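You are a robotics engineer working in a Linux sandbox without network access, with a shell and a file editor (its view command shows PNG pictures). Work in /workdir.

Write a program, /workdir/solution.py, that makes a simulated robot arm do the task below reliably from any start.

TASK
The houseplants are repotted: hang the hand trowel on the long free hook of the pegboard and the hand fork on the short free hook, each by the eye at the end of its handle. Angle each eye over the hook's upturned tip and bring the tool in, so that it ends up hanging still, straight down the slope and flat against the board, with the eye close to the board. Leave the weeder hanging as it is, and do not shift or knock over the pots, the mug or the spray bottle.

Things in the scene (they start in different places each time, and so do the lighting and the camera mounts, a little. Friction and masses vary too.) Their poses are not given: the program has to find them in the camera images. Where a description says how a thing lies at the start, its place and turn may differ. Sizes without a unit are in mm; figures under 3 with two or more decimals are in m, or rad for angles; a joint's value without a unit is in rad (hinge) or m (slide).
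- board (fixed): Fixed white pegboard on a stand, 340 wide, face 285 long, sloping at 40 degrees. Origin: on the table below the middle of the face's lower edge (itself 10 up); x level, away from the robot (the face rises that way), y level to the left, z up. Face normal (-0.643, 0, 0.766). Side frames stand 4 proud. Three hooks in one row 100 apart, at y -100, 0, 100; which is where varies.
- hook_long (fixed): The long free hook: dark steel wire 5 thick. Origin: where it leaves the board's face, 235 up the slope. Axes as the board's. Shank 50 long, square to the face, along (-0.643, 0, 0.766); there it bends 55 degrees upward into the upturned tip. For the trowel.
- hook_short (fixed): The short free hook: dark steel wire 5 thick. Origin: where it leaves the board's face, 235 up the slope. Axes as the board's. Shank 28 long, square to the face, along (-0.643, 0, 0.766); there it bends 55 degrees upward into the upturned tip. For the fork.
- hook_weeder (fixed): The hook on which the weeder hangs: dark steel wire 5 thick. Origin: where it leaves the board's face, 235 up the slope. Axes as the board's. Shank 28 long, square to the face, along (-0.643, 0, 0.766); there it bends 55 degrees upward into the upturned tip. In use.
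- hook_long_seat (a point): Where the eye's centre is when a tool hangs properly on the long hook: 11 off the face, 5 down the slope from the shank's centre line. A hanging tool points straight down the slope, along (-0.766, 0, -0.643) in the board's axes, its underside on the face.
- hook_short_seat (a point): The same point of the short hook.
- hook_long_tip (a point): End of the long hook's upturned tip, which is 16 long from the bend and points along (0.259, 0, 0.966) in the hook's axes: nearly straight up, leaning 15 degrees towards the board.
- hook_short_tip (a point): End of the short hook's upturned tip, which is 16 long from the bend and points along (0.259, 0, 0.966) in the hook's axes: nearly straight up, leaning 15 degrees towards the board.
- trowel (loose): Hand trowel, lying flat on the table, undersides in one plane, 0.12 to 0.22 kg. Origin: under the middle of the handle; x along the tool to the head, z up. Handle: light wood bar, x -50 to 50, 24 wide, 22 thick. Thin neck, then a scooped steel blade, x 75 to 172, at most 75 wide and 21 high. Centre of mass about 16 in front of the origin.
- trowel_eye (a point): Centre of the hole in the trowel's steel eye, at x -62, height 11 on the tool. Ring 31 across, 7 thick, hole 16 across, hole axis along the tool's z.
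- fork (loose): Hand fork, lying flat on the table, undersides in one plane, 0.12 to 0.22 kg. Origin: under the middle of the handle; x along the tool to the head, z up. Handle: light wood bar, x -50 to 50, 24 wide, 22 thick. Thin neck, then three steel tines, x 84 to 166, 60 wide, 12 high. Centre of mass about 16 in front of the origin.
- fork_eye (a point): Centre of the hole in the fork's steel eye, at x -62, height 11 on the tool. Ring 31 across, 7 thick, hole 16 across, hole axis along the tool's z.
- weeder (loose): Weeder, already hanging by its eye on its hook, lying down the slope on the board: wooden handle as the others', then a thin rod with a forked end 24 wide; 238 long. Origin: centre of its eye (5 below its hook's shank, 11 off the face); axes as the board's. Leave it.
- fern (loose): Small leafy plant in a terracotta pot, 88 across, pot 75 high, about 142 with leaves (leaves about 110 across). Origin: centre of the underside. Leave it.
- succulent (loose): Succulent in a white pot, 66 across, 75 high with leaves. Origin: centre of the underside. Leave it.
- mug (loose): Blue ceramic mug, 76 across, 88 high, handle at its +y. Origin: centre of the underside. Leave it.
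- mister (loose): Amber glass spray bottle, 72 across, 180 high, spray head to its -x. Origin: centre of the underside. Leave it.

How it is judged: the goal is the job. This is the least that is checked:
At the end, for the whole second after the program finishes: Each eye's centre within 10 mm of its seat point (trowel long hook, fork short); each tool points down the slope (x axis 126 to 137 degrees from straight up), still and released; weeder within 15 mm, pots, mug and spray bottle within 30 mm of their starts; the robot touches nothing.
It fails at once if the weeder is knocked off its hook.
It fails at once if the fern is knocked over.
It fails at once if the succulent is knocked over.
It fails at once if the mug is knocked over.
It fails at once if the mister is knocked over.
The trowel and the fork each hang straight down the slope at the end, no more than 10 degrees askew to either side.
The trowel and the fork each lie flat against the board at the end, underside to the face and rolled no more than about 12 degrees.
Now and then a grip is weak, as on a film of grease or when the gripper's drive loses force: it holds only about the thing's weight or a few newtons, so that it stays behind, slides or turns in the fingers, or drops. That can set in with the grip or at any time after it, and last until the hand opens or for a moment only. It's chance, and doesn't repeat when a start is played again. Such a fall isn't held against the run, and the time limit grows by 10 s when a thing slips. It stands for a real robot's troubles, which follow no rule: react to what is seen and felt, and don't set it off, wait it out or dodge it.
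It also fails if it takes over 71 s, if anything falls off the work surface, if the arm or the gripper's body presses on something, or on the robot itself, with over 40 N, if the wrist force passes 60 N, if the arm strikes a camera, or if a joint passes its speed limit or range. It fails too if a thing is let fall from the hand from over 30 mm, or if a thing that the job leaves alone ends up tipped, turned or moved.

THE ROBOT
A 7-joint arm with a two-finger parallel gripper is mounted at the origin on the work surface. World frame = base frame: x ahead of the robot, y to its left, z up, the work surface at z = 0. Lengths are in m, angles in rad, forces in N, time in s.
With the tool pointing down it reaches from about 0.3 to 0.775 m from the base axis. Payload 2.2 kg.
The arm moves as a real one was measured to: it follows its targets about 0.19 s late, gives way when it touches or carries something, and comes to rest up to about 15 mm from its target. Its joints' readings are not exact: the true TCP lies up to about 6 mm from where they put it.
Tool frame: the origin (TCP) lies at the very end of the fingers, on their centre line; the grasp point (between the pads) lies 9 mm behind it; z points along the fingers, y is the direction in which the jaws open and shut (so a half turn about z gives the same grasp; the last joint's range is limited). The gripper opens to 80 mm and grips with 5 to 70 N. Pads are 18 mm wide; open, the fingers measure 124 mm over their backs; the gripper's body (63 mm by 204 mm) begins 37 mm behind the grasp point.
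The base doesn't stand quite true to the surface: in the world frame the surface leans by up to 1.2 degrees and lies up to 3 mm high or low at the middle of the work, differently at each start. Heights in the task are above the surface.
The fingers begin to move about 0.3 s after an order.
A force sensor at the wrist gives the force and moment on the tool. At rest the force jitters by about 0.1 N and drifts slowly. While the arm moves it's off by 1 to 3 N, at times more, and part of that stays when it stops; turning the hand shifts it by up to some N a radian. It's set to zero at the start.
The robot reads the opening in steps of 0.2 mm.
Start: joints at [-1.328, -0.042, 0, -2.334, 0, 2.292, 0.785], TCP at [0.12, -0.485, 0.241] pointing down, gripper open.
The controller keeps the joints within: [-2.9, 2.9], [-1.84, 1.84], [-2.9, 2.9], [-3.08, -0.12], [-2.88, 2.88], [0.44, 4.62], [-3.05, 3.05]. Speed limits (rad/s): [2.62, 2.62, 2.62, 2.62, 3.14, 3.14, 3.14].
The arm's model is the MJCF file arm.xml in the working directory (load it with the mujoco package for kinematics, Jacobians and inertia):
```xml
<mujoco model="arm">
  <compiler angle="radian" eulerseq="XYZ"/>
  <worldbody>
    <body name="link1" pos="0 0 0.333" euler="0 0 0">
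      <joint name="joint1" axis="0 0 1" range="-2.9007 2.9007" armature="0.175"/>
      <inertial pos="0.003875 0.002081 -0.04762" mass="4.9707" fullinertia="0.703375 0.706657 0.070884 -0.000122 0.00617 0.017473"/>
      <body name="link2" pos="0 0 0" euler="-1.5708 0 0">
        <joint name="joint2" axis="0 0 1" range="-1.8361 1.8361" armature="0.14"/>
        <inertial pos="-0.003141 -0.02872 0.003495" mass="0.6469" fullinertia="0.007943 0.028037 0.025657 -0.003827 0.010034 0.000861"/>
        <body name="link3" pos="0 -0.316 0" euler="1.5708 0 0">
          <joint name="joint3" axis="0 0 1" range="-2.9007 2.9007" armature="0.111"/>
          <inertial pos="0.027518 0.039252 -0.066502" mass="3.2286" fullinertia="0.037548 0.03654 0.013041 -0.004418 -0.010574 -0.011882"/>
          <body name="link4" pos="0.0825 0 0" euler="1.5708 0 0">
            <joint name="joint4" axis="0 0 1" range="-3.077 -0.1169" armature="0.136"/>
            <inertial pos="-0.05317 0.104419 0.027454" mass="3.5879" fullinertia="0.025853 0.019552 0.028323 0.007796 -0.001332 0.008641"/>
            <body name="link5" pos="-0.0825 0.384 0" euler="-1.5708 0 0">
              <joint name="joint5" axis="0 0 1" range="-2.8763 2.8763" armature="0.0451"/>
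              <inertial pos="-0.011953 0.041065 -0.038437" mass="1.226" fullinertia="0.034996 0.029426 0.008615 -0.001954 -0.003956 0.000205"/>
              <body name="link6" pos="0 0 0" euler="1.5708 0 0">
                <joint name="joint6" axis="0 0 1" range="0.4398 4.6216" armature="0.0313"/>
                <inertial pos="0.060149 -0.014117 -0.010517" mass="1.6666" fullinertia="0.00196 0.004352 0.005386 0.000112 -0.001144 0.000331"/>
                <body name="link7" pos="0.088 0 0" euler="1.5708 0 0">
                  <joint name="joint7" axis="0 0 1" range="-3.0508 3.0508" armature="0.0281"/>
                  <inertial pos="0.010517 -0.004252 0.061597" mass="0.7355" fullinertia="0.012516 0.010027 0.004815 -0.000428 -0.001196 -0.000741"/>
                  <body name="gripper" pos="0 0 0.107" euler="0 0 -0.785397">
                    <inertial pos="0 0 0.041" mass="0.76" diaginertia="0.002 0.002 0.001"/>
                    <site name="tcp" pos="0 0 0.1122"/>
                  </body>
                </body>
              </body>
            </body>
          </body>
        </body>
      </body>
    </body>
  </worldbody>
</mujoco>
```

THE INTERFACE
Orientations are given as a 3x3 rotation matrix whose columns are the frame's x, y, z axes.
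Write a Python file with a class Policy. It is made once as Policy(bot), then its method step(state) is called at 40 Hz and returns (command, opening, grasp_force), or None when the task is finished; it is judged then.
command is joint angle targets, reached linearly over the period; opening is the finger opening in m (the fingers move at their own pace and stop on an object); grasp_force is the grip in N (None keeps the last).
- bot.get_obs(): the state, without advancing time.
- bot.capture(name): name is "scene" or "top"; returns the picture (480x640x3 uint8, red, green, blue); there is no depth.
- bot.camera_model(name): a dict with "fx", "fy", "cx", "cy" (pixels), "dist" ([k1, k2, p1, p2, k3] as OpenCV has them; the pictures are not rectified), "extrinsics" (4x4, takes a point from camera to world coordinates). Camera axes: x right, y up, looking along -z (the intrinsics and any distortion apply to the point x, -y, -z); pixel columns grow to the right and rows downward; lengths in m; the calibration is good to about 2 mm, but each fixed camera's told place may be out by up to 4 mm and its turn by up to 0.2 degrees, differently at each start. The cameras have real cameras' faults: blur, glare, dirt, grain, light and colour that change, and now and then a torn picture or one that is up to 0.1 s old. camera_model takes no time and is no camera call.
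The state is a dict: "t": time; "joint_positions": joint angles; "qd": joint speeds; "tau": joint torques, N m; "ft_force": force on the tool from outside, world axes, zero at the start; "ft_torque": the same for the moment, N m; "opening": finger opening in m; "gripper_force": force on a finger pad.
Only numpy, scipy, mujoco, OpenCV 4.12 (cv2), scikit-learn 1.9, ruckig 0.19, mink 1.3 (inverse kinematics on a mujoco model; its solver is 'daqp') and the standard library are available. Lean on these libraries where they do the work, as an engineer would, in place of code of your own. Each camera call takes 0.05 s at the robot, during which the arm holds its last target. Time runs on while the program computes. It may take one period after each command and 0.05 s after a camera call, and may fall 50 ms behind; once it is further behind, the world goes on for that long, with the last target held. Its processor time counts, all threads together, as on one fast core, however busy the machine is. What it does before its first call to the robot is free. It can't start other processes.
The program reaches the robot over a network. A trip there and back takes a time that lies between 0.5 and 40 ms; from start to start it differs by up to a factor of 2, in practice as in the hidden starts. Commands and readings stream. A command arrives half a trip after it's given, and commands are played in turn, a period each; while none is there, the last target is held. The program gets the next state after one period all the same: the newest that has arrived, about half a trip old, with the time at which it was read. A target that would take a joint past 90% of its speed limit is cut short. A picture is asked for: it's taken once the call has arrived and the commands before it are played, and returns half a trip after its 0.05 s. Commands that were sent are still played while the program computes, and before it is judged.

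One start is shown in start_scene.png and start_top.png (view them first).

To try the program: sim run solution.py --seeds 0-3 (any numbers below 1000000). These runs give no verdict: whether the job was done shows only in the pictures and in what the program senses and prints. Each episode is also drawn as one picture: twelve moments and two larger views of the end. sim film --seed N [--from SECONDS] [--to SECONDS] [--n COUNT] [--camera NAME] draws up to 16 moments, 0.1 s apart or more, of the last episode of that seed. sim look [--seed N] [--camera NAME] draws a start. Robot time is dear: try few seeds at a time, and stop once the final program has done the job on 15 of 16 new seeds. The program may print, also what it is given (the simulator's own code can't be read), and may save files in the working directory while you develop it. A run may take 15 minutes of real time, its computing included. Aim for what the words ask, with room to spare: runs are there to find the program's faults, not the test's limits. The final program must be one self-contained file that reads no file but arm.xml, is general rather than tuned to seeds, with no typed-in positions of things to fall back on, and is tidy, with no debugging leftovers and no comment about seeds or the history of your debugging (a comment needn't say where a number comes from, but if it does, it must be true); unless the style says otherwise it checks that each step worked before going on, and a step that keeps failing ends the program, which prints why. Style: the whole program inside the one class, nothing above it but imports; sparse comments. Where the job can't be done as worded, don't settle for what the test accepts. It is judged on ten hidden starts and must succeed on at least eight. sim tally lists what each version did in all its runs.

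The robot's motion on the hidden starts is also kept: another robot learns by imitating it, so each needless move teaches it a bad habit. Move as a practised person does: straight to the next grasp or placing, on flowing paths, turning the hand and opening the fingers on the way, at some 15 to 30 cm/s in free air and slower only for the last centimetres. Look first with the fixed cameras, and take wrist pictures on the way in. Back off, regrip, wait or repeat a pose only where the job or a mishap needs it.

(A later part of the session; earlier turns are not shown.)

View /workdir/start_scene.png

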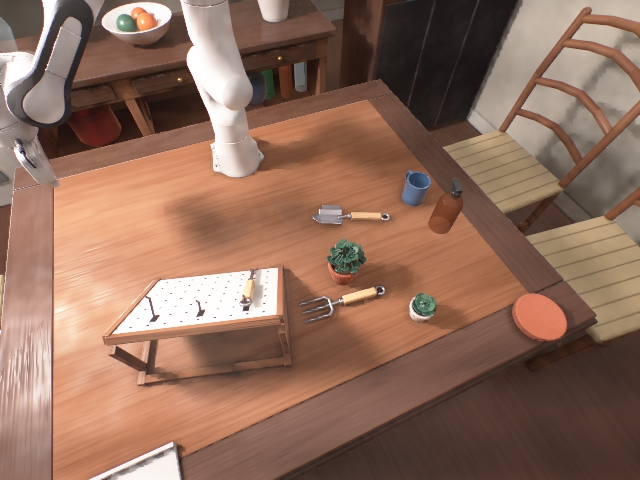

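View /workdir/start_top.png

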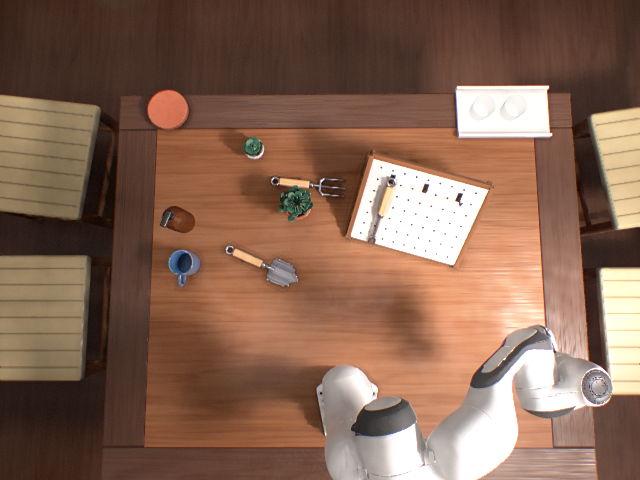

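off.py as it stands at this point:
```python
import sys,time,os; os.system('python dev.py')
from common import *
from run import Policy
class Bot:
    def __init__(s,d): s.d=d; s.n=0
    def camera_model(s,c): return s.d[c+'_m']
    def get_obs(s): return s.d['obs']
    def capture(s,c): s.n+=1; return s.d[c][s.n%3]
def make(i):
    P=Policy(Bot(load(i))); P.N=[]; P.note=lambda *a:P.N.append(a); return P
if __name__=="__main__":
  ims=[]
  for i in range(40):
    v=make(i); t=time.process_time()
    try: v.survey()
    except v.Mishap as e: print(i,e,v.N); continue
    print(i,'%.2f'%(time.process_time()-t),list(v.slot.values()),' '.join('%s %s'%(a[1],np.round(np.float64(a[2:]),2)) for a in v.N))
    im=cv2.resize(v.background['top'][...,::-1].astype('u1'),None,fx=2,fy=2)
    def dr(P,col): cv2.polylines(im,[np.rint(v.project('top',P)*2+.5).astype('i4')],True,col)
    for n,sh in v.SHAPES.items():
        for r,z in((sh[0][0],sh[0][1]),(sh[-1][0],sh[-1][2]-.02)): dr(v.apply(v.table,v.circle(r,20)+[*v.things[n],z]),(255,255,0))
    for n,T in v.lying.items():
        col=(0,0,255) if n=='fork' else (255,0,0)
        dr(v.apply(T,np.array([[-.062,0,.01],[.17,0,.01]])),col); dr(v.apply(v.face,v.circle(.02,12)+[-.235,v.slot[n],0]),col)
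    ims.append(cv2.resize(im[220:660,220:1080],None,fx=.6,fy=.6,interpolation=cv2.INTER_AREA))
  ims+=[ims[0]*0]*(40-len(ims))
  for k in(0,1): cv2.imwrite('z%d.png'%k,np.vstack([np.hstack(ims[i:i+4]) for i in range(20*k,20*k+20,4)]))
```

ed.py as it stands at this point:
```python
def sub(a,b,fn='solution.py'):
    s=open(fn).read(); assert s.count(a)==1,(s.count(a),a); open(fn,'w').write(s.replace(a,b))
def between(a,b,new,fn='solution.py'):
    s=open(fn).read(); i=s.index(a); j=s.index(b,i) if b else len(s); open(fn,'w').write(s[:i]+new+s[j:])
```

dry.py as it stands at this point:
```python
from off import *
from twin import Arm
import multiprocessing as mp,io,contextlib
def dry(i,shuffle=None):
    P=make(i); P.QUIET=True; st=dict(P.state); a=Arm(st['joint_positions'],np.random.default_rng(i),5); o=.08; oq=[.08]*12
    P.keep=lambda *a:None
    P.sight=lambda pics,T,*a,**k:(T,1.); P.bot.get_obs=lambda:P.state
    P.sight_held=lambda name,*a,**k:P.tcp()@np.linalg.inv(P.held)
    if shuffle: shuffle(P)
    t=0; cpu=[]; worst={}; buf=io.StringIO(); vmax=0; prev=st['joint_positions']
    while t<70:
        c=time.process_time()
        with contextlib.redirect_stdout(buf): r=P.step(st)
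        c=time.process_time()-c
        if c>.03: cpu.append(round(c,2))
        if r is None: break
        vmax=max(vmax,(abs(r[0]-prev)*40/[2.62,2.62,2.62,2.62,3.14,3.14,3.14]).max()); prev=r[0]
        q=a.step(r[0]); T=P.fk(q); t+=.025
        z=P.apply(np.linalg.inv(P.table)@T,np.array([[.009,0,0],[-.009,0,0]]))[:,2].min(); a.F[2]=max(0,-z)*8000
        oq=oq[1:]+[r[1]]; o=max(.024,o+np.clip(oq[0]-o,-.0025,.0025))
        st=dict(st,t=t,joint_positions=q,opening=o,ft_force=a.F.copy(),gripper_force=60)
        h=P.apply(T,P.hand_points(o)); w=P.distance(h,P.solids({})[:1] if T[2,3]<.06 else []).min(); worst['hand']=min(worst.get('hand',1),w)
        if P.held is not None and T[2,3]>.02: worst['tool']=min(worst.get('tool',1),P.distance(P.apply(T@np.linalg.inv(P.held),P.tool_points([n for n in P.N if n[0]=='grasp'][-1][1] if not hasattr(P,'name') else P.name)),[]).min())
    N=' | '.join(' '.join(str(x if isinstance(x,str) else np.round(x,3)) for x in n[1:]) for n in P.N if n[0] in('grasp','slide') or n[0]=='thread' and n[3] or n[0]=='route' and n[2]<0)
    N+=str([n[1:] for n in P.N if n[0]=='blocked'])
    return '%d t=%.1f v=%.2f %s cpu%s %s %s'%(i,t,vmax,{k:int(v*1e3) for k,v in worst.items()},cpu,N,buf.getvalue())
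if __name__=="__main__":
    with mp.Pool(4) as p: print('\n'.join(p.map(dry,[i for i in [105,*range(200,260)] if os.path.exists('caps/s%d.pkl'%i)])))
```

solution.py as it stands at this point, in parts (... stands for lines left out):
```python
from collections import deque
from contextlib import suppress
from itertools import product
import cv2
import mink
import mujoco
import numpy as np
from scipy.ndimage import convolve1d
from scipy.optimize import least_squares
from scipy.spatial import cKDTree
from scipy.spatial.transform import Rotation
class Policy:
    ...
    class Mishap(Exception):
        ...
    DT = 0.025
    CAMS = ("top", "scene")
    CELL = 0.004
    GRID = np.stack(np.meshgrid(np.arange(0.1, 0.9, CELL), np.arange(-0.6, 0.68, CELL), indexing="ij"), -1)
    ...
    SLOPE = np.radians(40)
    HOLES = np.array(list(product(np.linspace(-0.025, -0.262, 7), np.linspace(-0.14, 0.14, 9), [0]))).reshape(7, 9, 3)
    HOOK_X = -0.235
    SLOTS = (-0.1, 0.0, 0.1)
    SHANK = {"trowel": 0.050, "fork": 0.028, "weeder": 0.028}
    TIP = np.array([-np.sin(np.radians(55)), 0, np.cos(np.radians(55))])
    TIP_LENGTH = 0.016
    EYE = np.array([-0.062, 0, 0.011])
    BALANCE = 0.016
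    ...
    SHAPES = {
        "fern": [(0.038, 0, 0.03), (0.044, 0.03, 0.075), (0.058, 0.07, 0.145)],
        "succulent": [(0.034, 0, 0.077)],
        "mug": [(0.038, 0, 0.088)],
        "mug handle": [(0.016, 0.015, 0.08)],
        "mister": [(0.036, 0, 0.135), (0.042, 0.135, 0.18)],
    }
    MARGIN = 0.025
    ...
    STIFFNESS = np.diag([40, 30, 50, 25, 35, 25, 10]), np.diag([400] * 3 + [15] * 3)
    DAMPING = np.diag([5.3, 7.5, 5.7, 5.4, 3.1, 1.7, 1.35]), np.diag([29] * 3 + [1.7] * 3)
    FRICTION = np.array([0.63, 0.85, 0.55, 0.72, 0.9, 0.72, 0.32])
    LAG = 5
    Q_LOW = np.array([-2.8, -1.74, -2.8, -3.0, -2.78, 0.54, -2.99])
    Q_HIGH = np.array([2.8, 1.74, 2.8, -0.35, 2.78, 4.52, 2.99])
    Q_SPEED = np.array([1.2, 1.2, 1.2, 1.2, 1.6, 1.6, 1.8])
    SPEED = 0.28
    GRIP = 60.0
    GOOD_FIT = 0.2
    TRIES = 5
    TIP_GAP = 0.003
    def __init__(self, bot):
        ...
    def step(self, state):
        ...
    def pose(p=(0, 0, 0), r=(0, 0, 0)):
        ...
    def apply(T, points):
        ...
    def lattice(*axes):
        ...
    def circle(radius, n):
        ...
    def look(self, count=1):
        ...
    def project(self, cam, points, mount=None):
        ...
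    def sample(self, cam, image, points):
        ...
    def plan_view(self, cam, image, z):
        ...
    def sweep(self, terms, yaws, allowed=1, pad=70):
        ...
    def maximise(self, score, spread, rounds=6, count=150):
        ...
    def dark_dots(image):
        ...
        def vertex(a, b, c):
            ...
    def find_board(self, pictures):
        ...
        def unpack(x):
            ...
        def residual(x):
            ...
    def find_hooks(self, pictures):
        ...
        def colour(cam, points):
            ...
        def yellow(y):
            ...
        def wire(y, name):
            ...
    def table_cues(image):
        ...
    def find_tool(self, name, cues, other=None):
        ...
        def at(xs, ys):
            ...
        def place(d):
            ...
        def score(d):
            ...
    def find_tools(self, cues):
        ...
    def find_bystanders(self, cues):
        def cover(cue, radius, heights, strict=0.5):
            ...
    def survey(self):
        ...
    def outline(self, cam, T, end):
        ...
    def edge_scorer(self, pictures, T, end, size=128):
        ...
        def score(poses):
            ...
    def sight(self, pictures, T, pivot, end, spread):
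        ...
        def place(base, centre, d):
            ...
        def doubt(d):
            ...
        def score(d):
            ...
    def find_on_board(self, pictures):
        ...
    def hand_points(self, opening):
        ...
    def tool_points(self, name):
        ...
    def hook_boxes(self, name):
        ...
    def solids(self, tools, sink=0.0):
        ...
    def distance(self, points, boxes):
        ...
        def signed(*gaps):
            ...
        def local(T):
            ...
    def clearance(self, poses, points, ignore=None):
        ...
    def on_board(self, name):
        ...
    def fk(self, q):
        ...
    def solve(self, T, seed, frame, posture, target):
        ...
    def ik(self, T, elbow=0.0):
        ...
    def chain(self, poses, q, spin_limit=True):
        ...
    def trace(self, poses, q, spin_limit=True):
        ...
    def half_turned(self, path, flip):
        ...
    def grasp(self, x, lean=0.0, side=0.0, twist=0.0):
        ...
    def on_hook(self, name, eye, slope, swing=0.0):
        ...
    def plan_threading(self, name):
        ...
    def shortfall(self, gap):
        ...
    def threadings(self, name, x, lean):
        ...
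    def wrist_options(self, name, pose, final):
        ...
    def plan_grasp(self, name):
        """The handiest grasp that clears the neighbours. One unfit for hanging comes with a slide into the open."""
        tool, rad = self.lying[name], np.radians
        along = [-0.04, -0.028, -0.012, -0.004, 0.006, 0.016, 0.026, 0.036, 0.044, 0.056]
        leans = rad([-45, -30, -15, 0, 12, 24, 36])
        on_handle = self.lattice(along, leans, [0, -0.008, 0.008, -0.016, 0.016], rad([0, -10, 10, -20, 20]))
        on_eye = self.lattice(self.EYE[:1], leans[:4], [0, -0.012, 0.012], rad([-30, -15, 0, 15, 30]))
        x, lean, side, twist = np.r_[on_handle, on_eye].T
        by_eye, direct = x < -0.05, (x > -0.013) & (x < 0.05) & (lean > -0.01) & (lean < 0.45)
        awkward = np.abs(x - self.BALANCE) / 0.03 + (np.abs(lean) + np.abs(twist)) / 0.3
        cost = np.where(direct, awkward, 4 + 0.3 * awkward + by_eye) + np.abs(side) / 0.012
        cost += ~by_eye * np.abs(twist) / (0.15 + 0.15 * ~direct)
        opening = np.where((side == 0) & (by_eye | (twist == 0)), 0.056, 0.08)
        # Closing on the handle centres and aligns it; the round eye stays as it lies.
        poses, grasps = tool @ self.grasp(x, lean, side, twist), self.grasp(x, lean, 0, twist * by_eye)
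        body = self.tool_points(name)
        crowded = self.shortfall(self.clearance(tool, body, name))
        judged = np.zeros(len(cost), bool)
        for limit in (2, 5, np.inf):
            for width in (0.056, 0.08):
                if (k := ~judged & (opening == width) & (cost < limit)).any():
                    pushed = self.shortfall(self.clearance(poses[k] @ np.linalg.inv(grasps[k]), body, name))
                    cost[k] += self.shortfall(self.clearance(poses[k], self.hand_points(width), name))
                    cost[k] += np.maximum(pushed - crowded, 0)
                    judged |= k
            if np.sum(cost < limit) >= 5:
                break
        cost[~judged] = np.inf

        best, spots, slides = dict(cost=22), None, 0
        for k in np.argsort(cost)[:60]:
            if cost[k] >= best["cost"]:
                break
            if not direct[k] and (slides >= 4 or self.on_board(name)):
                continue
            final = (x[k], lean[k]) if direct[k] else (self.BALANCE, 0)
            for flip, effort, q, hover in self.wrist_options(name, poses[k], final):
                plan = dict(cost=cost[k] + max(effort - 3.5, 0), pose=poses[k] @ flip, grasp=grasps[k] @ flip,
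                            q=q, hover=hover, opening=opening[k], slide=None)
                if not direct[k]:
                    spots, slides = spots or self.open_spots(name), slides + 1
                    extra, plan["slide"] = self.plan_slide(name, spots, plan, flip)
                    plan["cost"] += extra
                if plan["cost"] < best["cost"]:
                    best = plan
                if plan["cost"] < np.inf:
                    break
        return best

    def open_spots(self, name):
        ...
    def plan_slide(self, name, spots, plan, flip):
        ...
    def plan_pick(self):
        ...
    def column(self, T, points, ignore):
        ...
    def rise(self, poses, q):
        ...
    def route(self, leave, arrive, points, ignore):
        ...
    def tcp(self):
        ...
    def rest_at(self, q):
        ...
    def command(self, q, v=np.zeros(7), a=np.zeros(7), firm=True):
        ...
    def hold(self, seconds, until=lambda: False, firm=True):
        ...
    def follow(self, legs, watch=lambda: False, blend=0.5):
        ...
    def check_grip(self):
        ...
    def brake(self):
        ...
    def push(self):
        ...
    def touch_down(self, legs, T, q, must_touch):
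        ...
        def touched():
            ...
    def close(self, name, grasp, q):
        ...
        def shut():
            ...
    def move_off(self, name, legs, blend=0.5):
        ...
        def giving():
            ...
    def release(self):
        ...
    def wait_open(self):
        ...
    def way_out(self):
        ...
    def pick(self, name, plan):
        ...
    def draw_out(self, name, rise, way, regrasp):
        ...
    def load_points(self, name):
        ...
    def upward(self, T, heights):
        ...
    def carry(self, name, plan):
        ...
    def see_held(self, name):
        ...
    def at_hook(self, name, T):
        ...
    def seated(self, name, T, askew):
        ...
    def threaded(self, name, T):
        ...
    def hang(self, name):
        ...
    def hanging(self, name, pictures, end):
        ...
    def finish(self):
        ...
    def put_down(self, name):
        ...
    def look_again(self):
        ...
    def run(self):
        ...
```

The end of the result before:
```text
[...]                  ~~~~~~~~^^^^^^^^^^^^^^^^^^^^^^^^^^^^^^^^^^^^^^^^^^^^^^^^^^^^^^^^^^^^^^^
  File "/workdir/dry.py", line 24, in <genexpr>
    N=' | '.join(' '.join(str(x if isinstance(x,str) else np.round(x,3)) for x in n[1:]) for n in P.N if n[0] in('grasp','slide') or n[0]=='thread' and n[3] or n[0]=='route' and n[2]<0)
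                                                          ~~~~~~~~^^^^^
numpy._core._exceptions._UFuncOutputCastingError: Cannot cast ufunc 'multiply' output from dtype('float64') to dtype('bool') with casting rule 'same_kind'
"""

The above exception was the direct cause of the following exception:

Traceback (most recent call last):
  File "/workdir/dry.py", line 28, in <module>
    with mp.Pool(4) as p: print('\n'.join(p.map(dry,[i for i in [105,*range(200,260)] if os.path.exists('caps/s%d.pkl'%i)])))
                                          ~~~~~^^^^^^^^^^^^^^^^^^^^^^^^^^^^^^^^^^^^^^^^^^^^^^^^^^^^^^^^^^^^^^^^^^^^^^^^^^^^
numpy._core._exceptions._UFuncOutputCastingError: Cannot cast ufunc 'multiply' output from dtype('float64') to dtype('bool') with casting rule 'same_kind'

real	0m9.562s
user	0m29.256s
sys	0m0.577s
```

```bash
cd /workdir && export OMP_NUM_THREADS=1 && sed -i 's/np.round(x,3)/np.round(float(x),1)/' dry.py && python dry.py | grep -v '^$' | cut -c1-200
```

```text
105 t=24.5 v=0.56 {'hand': 15, 'tool': 16} cpu[0.7, 0.09] trowel 0.0 0.0 | fork 4.2 0.0[] Both tools are hanging.
200 t=23.2 v=0.65 {'hand': 22, 'tool': 22} cpu[0.7, 0.07] fork 0.9 0.0 | trowel 2.1 0.0[] Both tools are hanging.
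201 t=22.8 v=0.65 {'hand': 16, 'tool': 17} cpu[0.66, 0.1, 0.03] trowel 0.0 0.0 | fork 0.0 0.0[] Both tools are hanging.
202 t=27.5 v=0.56 {'hand': 23, 'tool': 35} cpu[0.98, 0.19] fork 0.7 0.0 | trowel 5.4 1.0[] Both tools are hanging.
203 t=25.0 v=0.72 {'hand': 21, 'tool': 21} cpu[0.74, 0.04, 0.09] trowel 0.0 0.0 | fork 2.6 0.0[] Both tools are hanging.
204 t=25.8 v=0.59 {'hand': 22, 'tool': 32} cpu[0.73, 0.2] fork 0.7 0.0 | trowel 6.6 1.0[] Both tools are hanging.
205 t=23.0 v=0.73 {'hand': 19, 'tool': 39} cpu[0.71, 0.09] fork 0.0 0.0 | trowel 2.2 0.0[] Both tools are hanging.
206 t=22.8 v=0.63 {'hand': 25, 'tool': 18} cpu[0.84, 0.07] trowel 0.0 0.0 | fork 0.3 0.0[] Both tools are hanging.
207 t=23.0 v=0.70 {'hand': 23, 'tool': 31} cpu[0.75, 0.14] trowel 0.0 0.0 | fork 5.9 0.0[] Both tools are hanging.
208 t=25.3 v=0.66 {'hand': 18, 'tool': 26} cpu[0.71, 0.08] fork 0.7 0.0 | trowel 2.3 0.0[] Both tools are hanging.
209 t=23.9 v=0.60 {'hand': 13, 'tool': 21} cpu[0.69, 0.07] trowel 0.0 0.0 | fork 2.1 0.0[] Both tools are hanging.
210 t=25.0 v=0.65 {'hand': 27, 'tool': 28} cpu[0.71, 0.08] trowel 0.0 0.0 | fork 0.9 0.0[] Both tools are hanging.
211 t=25.2 v=0.63 {'hand': 26, 'tool': 7} cpu[0.73, 0.03, 0.07] fork 0.0 0.0 | trowel 0.3 0.0[] Both tools are hanging.
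212 t=24.7 v=0.63 {'hand': 26, 'tool': 14} cpu[0.63, 0.07] trowel 0.0 0.0 | fork 0.0 0.0[] Both tools are hanging.
213 t=28.7 v=0.79 {'hand': 5, 'tool': 26} cpu[0.84, 0.18] trowel 8.5 1.0 | fork 6.7 1.0[] Both tools are hanging.
214 t=22.9 v=0.61 {'hand': 20, 'tool': 22} cpu[0.72, 0.03, 0.07] fork 0.0 0.0 | trowel 3.4 0.0[] Both tools are hanging.
215 t=26.0 v=0.66 {'hand': 19, 'tool': 20} cpu[0.67, 0.07] fork 0.0 0.0 | trowel 4.5 0.0[] Both tools are hanging.
216 t=23.0 v=0.61 {'hand': 24, 'tool': 24} cpu[0.91, 0.03, 0.11] trowel 0.0 0.0 | fork 0.0 0.0[] Both tools are hanging.
217 t=22.4 v=0.68 {'hand': 18, 'tool': 27} cpu[0.57, 0.06] fork 0.9 0.0 | trowel 3.9 0.0[] Both tools are hanging.
218 t=26.4 v=0.56 {'hand': 19, 'tool': 23} cpu[0.63, 0.16] trowel 0.0 0.0 | fork 5.7 0.0[] Both tools are hanging.
219 t=23.4 v=0.67 {'hand': 24, 'tool': 26} cpu[0.7, 0.04, 0.09] fork 0.9 0.0 | trowel 0.9 0.0[] Both tools are hanging.
220 t=27.5 v=0.62 {'hand': 21, 'tool': 18} cpu[0.81, 0.18] trowel 0.0 0.0 | fork 7.2 1.0[] Both tools are hanging.
221 t=23.9 v=0.62 {'hand': 20, 'tool': 22} cpu[0.6, 0.06] fork 1.6 0.0 | trowel 3.5 0.0[] Both tools are hanging.
222 t=26.3 v=0.79 {'hand': 19, 'tool': 24} cpu[0.75, 0.16] trowel 6.3 1.0 | fork 7.1 0.0[] Both tools are hanging.
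223 t=28.4 v=0.63 {'hand': -5, 'tool': 24} cpu[0.79, 0.21] trowel 0.4 0.0 | fork 9.4 1.0[] Both tools are hanging.
224 t=24.6 v=0.67 {'hand': 37, 'tool': 25} cpu[0.65, 0.06] trowel 0.0 0.0 | fork 0.0 0.0[] Both tools are hanging.
225 t=22.4 v=0.78 {'hand': 21, 'tool': 29} cpu[0.66, 0.06] trowel 0.9 0.0 | fork 2.5 0.0[] Both tools are hanging.
226 t=26.7 v=0.61 {'hand': 16, 'tool': 20} cpu[0.81, 0.17] trowel 7.7 0.0 | fork 6.8 1.0[] Both tools are hanging.
227 t=24.3 v=0.59 {'hand': 19, 'tool': 21} cpu[0.66, 0.04, 0.1, 0.03] fork 2.9 0.0 | trowel 3.5 0.0[] Both tools are hanging.
228 t=24.3 v=0.71 {'hand': -3, 'tool': 13} cpu[1.08, 0.19, 0.03] trowel 5.2 0.0 | fork 13.6 0.0[] Both tools are hanging.
229 t=24.2 v=0.66 {'hand': 24, 'tool': 40} cpu[0.56, 0.05] fork 0.0 0.0 | trowel 0.9 0.0[] Both tools are hanging.
230 t=26.4 v=0.71 {'hand': 22, 'tool': 43} cpu[0.68, 0.19] fork 0.0 0.0 | trowel 6.9 1.0[] Both tools are hanging.
231 t=22.9 v=0.66 {'hand': 19, 'tool': 23} cpu[0.6, 0.07, 0.05] fork 0.9 0.0 | trowel 4.4 0.0[] Both tools are hanging.
232 t=24.9 v=0.65 {'hand': 27, 'tool': 34} cpu[1.1, 0.22] fork 0.0 0.0 | trowel 7.0 1.0[] Both tools are hanging.
233 t=23.2 v=0.71 {'hand': 14, 'tool': 23} cpu[0.73, 0.03, 0.06] fork 0.0 0.0 | trowel 2.6 0.0[] Both tools are hanging.
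234 t=23.0 v=0.67 {'hand': 14, 'tool': 25} cpu[1.16, 0.03, 0.26] trowel 1.8 0.0 | fork 5.1 0.0[] Both tools are hanging.
235 t=26.9 v=0.57 {'hand': 14, 'tool': 5} cpu[0.59, 0.08] trowel 0.0 0.0 | fork 0.0 0.0[] Both tools are hanging.
236 t=24.3 v=0.67 {'hand': 17, 'tool': 22} cpu[0.79, 0.07] fork 2.9 0.0 | trowel 4.3 0.0[] Both tools are hanging.
237 t=24.8 v=0.62 {'hand': 20, 'tool': 30} cpu[0.97, 0.03, 0.14] trowel 0.0 0.0 | fork 3.0 0.0[] Both tools are hanging.
238 t=24.0 v=0.61 {'hand': 20, 'tool': 22} cpu[1.0, 0.13, 0.03] trowel 0.1 0.0 | fork 1.7 0.0[] Both tools are hanging.
239 t=27.1 v=0.59 {'hand': 23, 'tool': 37} cpu[0.75, 0.23] trowel 0.3 0.0 | fork 7.4 1.0[] Both tools are hanging.
240 t=25.0 v=0.98 {'hand': 0, 'tool': 13} cpu[1.21, 0.27, 0.03] trowel 5.0 0.0 | fork 21.0 0.0[] Both tools are hanging.
241 t=23.3 v=0.68 {'hand': 18, 'tool': 9} cpu[0.71, 0.04, 0.12, 0.05] fork 0.0 0.0 | trowel 2.9 0.0[] Both tools are hanging.
242 t=23.9 v=0.67 {'hand': 26, 'tool': 14} cpu[0.94, 0.04, 0.11] trowel 0.0 0.0 | fork 0.0 0.0[] Both tools are hanging.
243 t=25.1 v=0.58 {'hand': 21, 'tool': 47} cpu[0.99, 0.08, 0.03] trowel 0.8 0.0 | fork 0.9 0.0[] Both tools are hanging.
244 t=29.1 v=0.63 {'hand': 25, 'tool': 25} cpu[1.16, 0.03, 0.27] fork 0.0 0.0 | trowel 7.1 1.0[] Both tools are hanging.
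245 t=25.6 v=0.98 {'hand': 17, 'tool': 21} cpu[0.96, 0.04, 0.14, 0.05] fork 0.7 0.0 | trowel 3.9 0.0[] Both tools are hanging.
246 t=25.8 v=0.60 {'hand': 17, 'tool': 34} cpu[1.09, 0.26] trowel 3.8 0.0 | fork 6.0 1.0[] Both tools are hanging.
248 t=22.8 v=0.61 {'hand': 20, 'tool': 13} cpu[0.77, 0.04, 0.1, 0.03] fork 0.0 0.0 | trowel 0.3 0.0[] Both tools are hanging.
249 t=23.4 v=0.68 {'hand': 22, 'tool': 30} cpu[1.11, 0.04, 0.1, 0.04] trowel 0.0 0.0 | fork 0.9 0.0[] Both tools are hanging.
250 t=23.4 v=0.68 {'hand': 21, 'tool': 21} cpu[0.96, 0.1, 0.04] trowel 0.0 0.0 | fork 1.0 0.0[] Both tools are hanging.
251 t=26.1 v=0.66 {'hand': 17, 'tool': 27} cpu[1.14, 0.03, 0.36, 0.04] fork 0.0 0.0 | trowel 6.0 1.0[] Both tools are hanging.
252 t=23.0 v=0.66 {'hand': 12, 'tool': 24} cpu[0.94, 0.04, 0.17] trowel 0.0 0.0 | fork 3.8 0.0[] Both tools are hanging.
253 t=26.8 v=0.62 {'hand': 16, 'tool': 29} cpu[1.13, 0.3, 0.03] fork 1.6 0.0 | trowel 7.3 1.0[] Both tools are hanging.
254 t=23.9 v=0.66 {'hand': 21, 'tool': 54} cpu[0.95, 0.03, 0.11] fork 0.0 0.0 | trowel 1.0 0.0[] Both tools are hanging.
255 t=21.2 v=0.74 {'hand': 33, 'tool': 33} cpu[0.91, 0.08] trowel 0.0 0.0 | fork 0.0 0.0[] Both tools are hanging.
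256 t=14.9 v=0.65 {'hand': 15, 'tool': 18} cpu[1.1, 0.21, 0.1] trowel 4.3 0.0[] 11.4 s: no grasp on the fork is clear and within reach
Traceback (most recent call last):
  File "/workdir/run.py", line 1122, in step
    try: o=super().step(st)
           ~~~~~~~~~~~~^^^^
  File "/workdir/run.py", line 88, in step
    return next(self.job, None)
  File "/workdir/run.py", line 1085, in run
    yield from self.look_again()
  File "/workdir/run.py", line 1119, in look_again
    s.L['keep'].append(dict(tag='again',name='',pics=s.L['keep'][-1]['pics'],lying=dict(s.lying),t=s.state['t']))
                                                     ~~~~~~~~~~~^^^^
IndexError: list index out of range
257 t=25.6 v=0.64 {'hand': 25, 'tool': 39} cpu[1.0, 0.05, 0.14, 0.05] fork 0.7 0.0 | trowel 0.7 0.0[] Both tools are hanging.
258 t=24.7 v=0.62 {'hand': 19, 'tool': 48} cpu[0.96, 0.03, 0.13, 0.03] fork 0.0 0.0 | trowel 1.5 0.0[] Both tools are hanging.
259 t=24.6 v=0.63 {'hand': 23, 'tool': 24} cpu[1.28, 0.04, 0.32] fork 0.0 0.0 | trowel 7.2 0.0[] Both tools are hanging.
```

```bash
cd /workdir && export OMP_NUM_THREADS=1 && cat > lay.py <<'P'
from off import *
ims=[]
for i in map(int,sys.argv[1:]):
    v=make(i); v.survey(); k=900/1.0
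    im=np.full((700,800,3),255,'u1'); px=lambda P:np.rint(np.c_[(.55-P[:,1])*k,(.85-P[:,0])*k]).astype('i4')
    def dr(P,col,w=1): cv2.polylines(im,[px(P)],True,col,w)
    for n,sh in v.SHAPES.items():
        for r,a,b in sh: dr(v.circle(r,24)+[*v.things[n],0],(0,140,0))
    dr(v.apply(v.face,np.array([[0,-.185,0],[0,.185,0],[-.3,.185,0],[-.3,-.185,0]])),(0,0,0))
    for n,T in v.lying.items(): dr(v.apply(T,np.array([[-.078,-.012,0],[.075,-.012,0],[.075,-.035,0],[.17,-.035,0],[.17,.035,0],[.075,.035,0],[.075,.012,0],[-.078,.012,0]])),(0,0,255) if n=='fork' else (255,0,0),2)
    for _ in range(2):
        try: n,p=v.plan_pick()
        except v.Mishap as e: print(i,e); break
        G=p['grasp']; print(i,n,'cost %.1f'%p['cost'],'tcp',(G[:3,3]*1e3).round(),'lean',np.degrees(np.arcsin(G[0,2])).round(),'open',p['opening'],'gap %.0f'%(1e3*v.clearance(p['pose'],v.hand_points(p['opening']),n)),bool(p['slide']))
        for u in px(v.apply(p['pose'],v.hand_points(p['opening'])[:32])): cv2.circle(im,tuple(u),2,(200,0,200),-1)
        del v.lying[n]; v.hung.append(n)
    cv2.putText(im,str(i),(5,25),0,.9,(0,0,0),2); ims.append(im[50:600])
cv2.imwrite('z.png',np.vstack([np.hstack(ims[i:i+2]) for i in range(0,len(ims),2)]))
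P
python lay.py 256 240 228 223 213 245
```

View /workdir/z.png

```text
256 trowel cost 4.3 tcp [-4.  0.  3.] lean 0.0 open 0.08 gap 22 False
256 no grasp on the fork is clear and within reach
240 trowel cost 5.0 tcp [16.  0.  3.] lean 0.0 open 0.08 gap 18 False
240 fork cost 21.0 tcp [42.  0.  5.] lean -12.0 open 0.08 gap 1 False
228 trowel cost 5.2 tcp [-12.   0.   3.] lean 0.0 open 0.08 gap 15 False
228 fork cost 13.6 tcp [22.  0.  7.] lean -24.0 open 0.08 gap 8 False
223 trowel cost 0.4 tcp [26.  0.  3.] lean 0.0 open 0.056 gap 23 False
223 fork cost 9.4 tcp [-56.  -3.   9.] lean 38.0 open 0.056 gap 24 True
213 trowel cost 8.5 tcp [-62.   0.   3.] lean 0.0 open 0.056 gap 35 True
213 fork cost 6.7 tcp [-38.   0.   5.] lean 15.0 open 0.08 gap 25 True
245 fork cost 0.7 tcp [26.  0.  3.] lean 0.0 open 0.056 gap 22 False
245 trowel cost 3.9 tcp [40.  0.  7.] lean -24.0 open 0.056 gap 18 False
```

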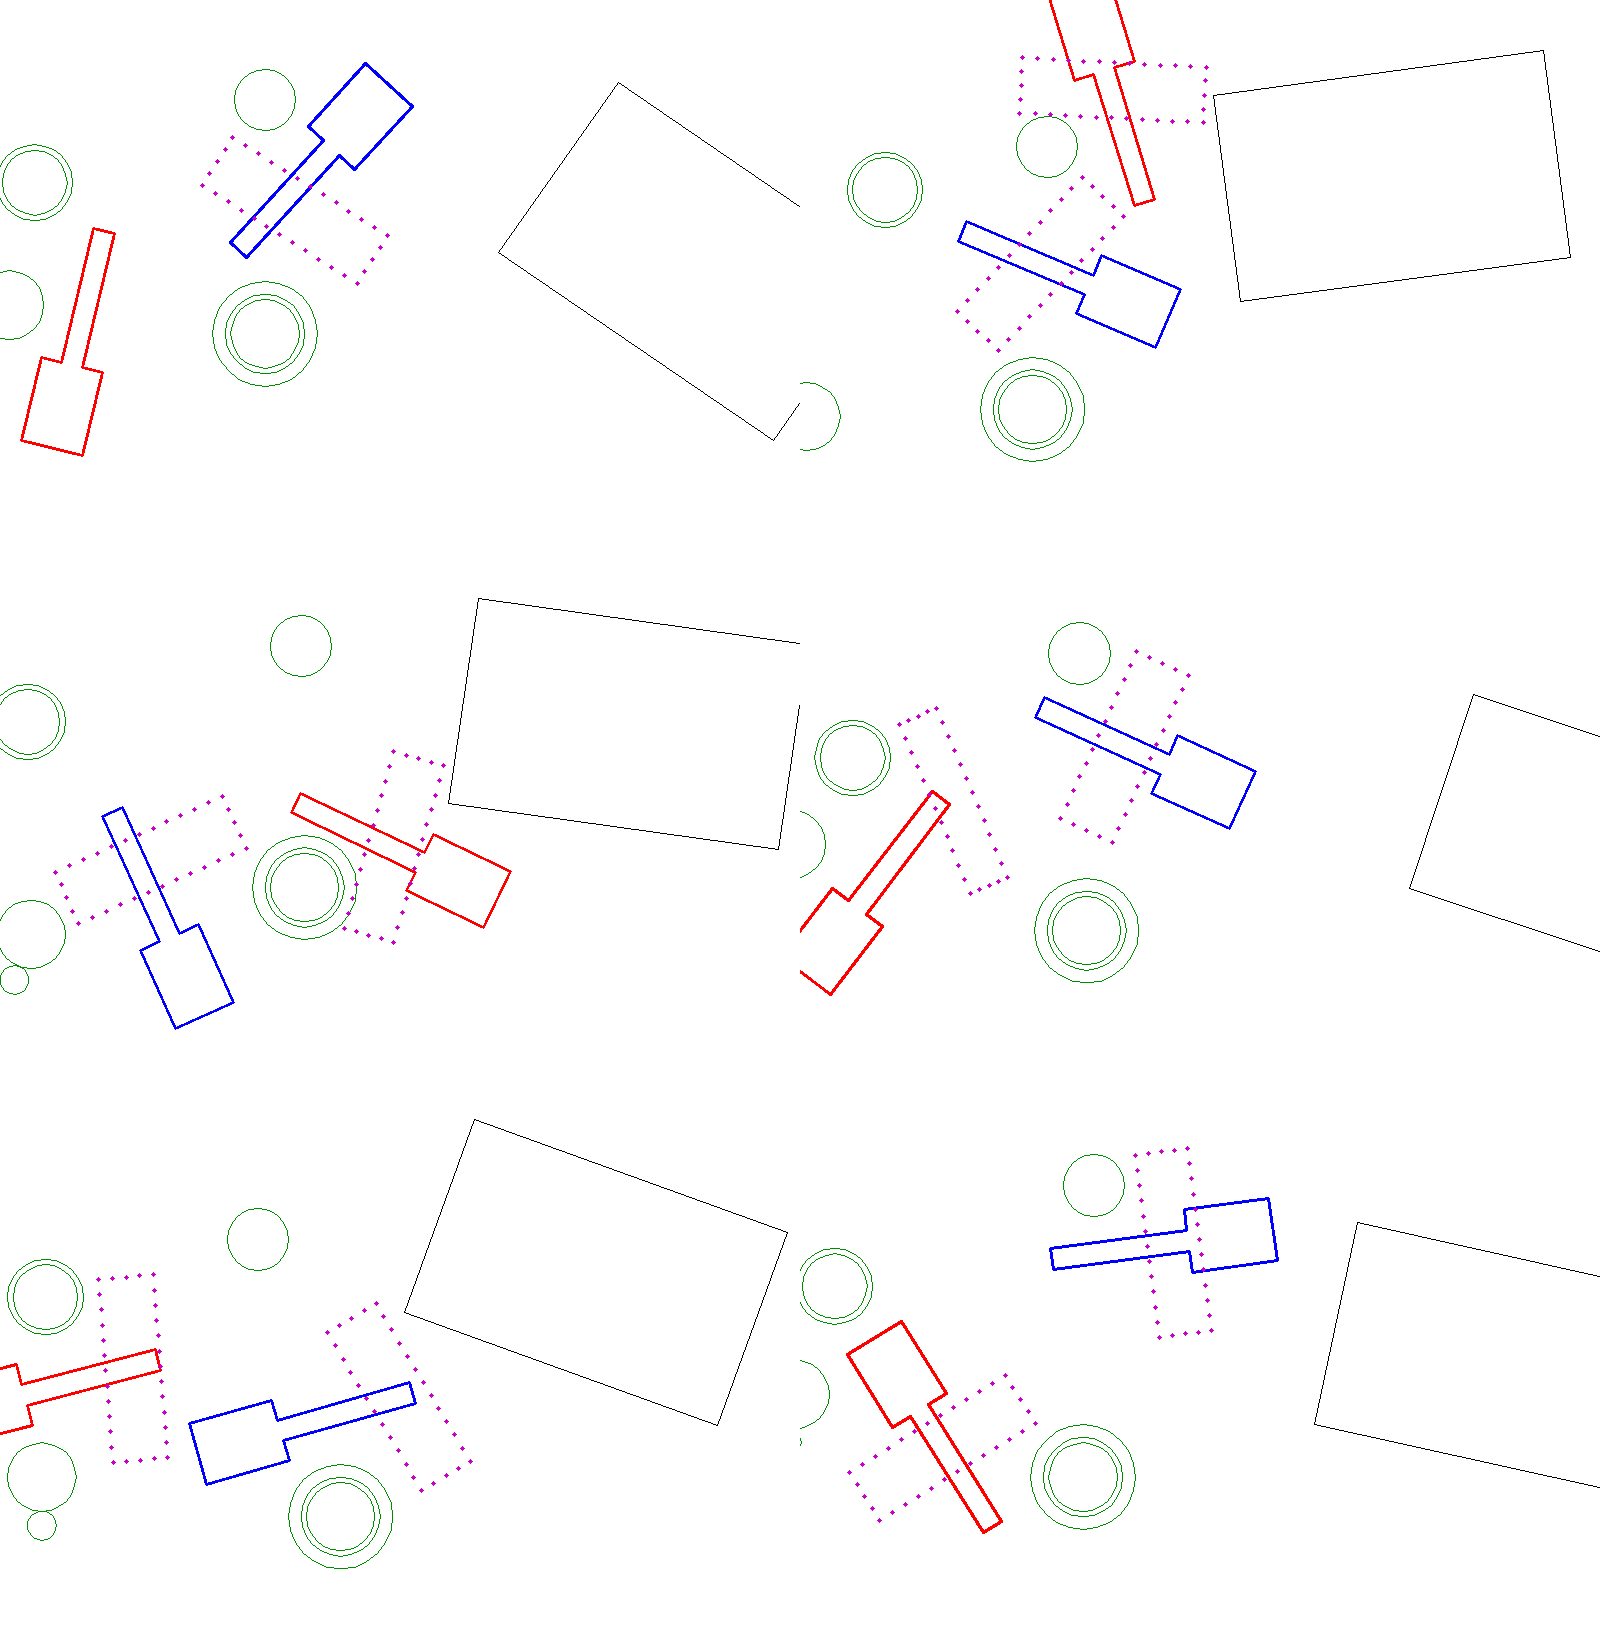

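```bash
cd /workdir && export OMP_NUM_THREADS=1 && cp solution.py sol_before_tines.py && python - <<'P'
from ed import sub
sub('''        x, lean, side, twist = np.r_[on_handle, on_eye].T
''','''        on_tines = self.lattice([0.11, 0.13, 0.15], leans[2:], [0], [0])
        x, lean, side, twist = np.concatenate([on_handle, on_eye] + [on_tines] * (name == "fork")).T
''')
sub('''4 + 0.3 * awkward + by_eye)''','''4 + 0.3 * awkward + by_eye + 4 * by_tines)''')
sub('''        by_eye, direct = x < -0.05, (x''','''        by_eye, by_tines = x < -0.05, x > 0.1
        direct = (x''')
sub('''(side == 0) & (by_eye | (twist == 0))''','''(side == 0) & (by_eye | (twist == 0)) & ~by_tines''')
P
python lay.py 256 240 228 223 213 245 17 23 11 38; python - <<'P'
from off import *
v=make(256); v.survey(); T=v.lying['fork']; o=[]
for i in (256,228,4):
  v=make(i); v.survey(); T=v.lying['fork']
  u=v.project('scene',v.apply(T,np.array([.11,0,.005]))); o.append(cv2.resize(cv2.getRectSubPix(v.background['scene'].astype('u1'),(80,60),tuple(u))[...,::-1],None,fx=7,fy=7,interpolation=cv2.INTER_CUBIC))
cv2.imwrite('z.png',np.hstack(o))
P
```

```text
256 trowel cost 4.3 tcp [-4.  0.  3.] lean 0.0 open 0.08 gap 22 False
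256 fork cost 10.5 tcp [150.   0.   3.] lean 0.0 open 0.08 gap 24 True
240 trowel cost 5.0 tcp [16.  0.  3.] lean 0.0 open 0.08 gap 18 False
240 fork cost 21.0 tcp [42.  0.  5.] lean -12.0 open 0.08 gap 1 False
228 trowel cost 5.2 tcp [-12.   0.   3.] lean 0.0 open 0.08 gap 15 False
228 fork cost 13.6 tcp [22.  0.  7.] lean -24.0 open 0.08 gap 8 False
223 trowel cost 0.4 tcp [26.  0.  3.] lean 0.0 open 0.056 gap 23 False
223 fork cost 9.4 tcp [-56.  -3.   9.] lean 38.0 open 0.056 gap 24 True
213 trowel cost 8.5 tcp [-62.   0.   3.] lean 0.0 open 0.056 gap 35 True
213 fork cost 6.7 tcp [-38.   0.   5.] lean 15.0 open 0.08 gap 25 True
245 fork cost 0.7 tcp [26.  0.  3.] lean 0.0 open 0.056 gap 22 False
245 trowel cost 3.9 tcp [40.  0.  7.] lean -24.0 open 0.056 gap 18 False
17 fork cost 4.9 tcp [6. 0. 3.] lean 0.0 open 0.08 gap 15 False
17 trowel cost 17.4 tcp [51.  0.  8.] lean -36.0 open 0.08 gap 8 True
23 fork cost 0.0 tcp [16.  0.  3.] lean 0.0 open 0.056 gap 28 False
23 trowel cost 12.6 tcp [40.  0.  7.] lean -24.0 open 0.08 gap 12 False
11 trowel cost 7.2 tcp [-60.  -1.   5.] lean 14.0 open 0.056 gap 24 True
11 fork cost 10.5 tcp [150.   0.   3.] lean 0.0 open 0.08 gap 27 True
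38 trowel cost 0.0 tcp [16.  0.  3.] lean 0.0 open 0.056 gap 34 False
38 fork cost 0.0 tcp [16.  0.  3.] lean 0.0 open 0.056 gap 58 False
```

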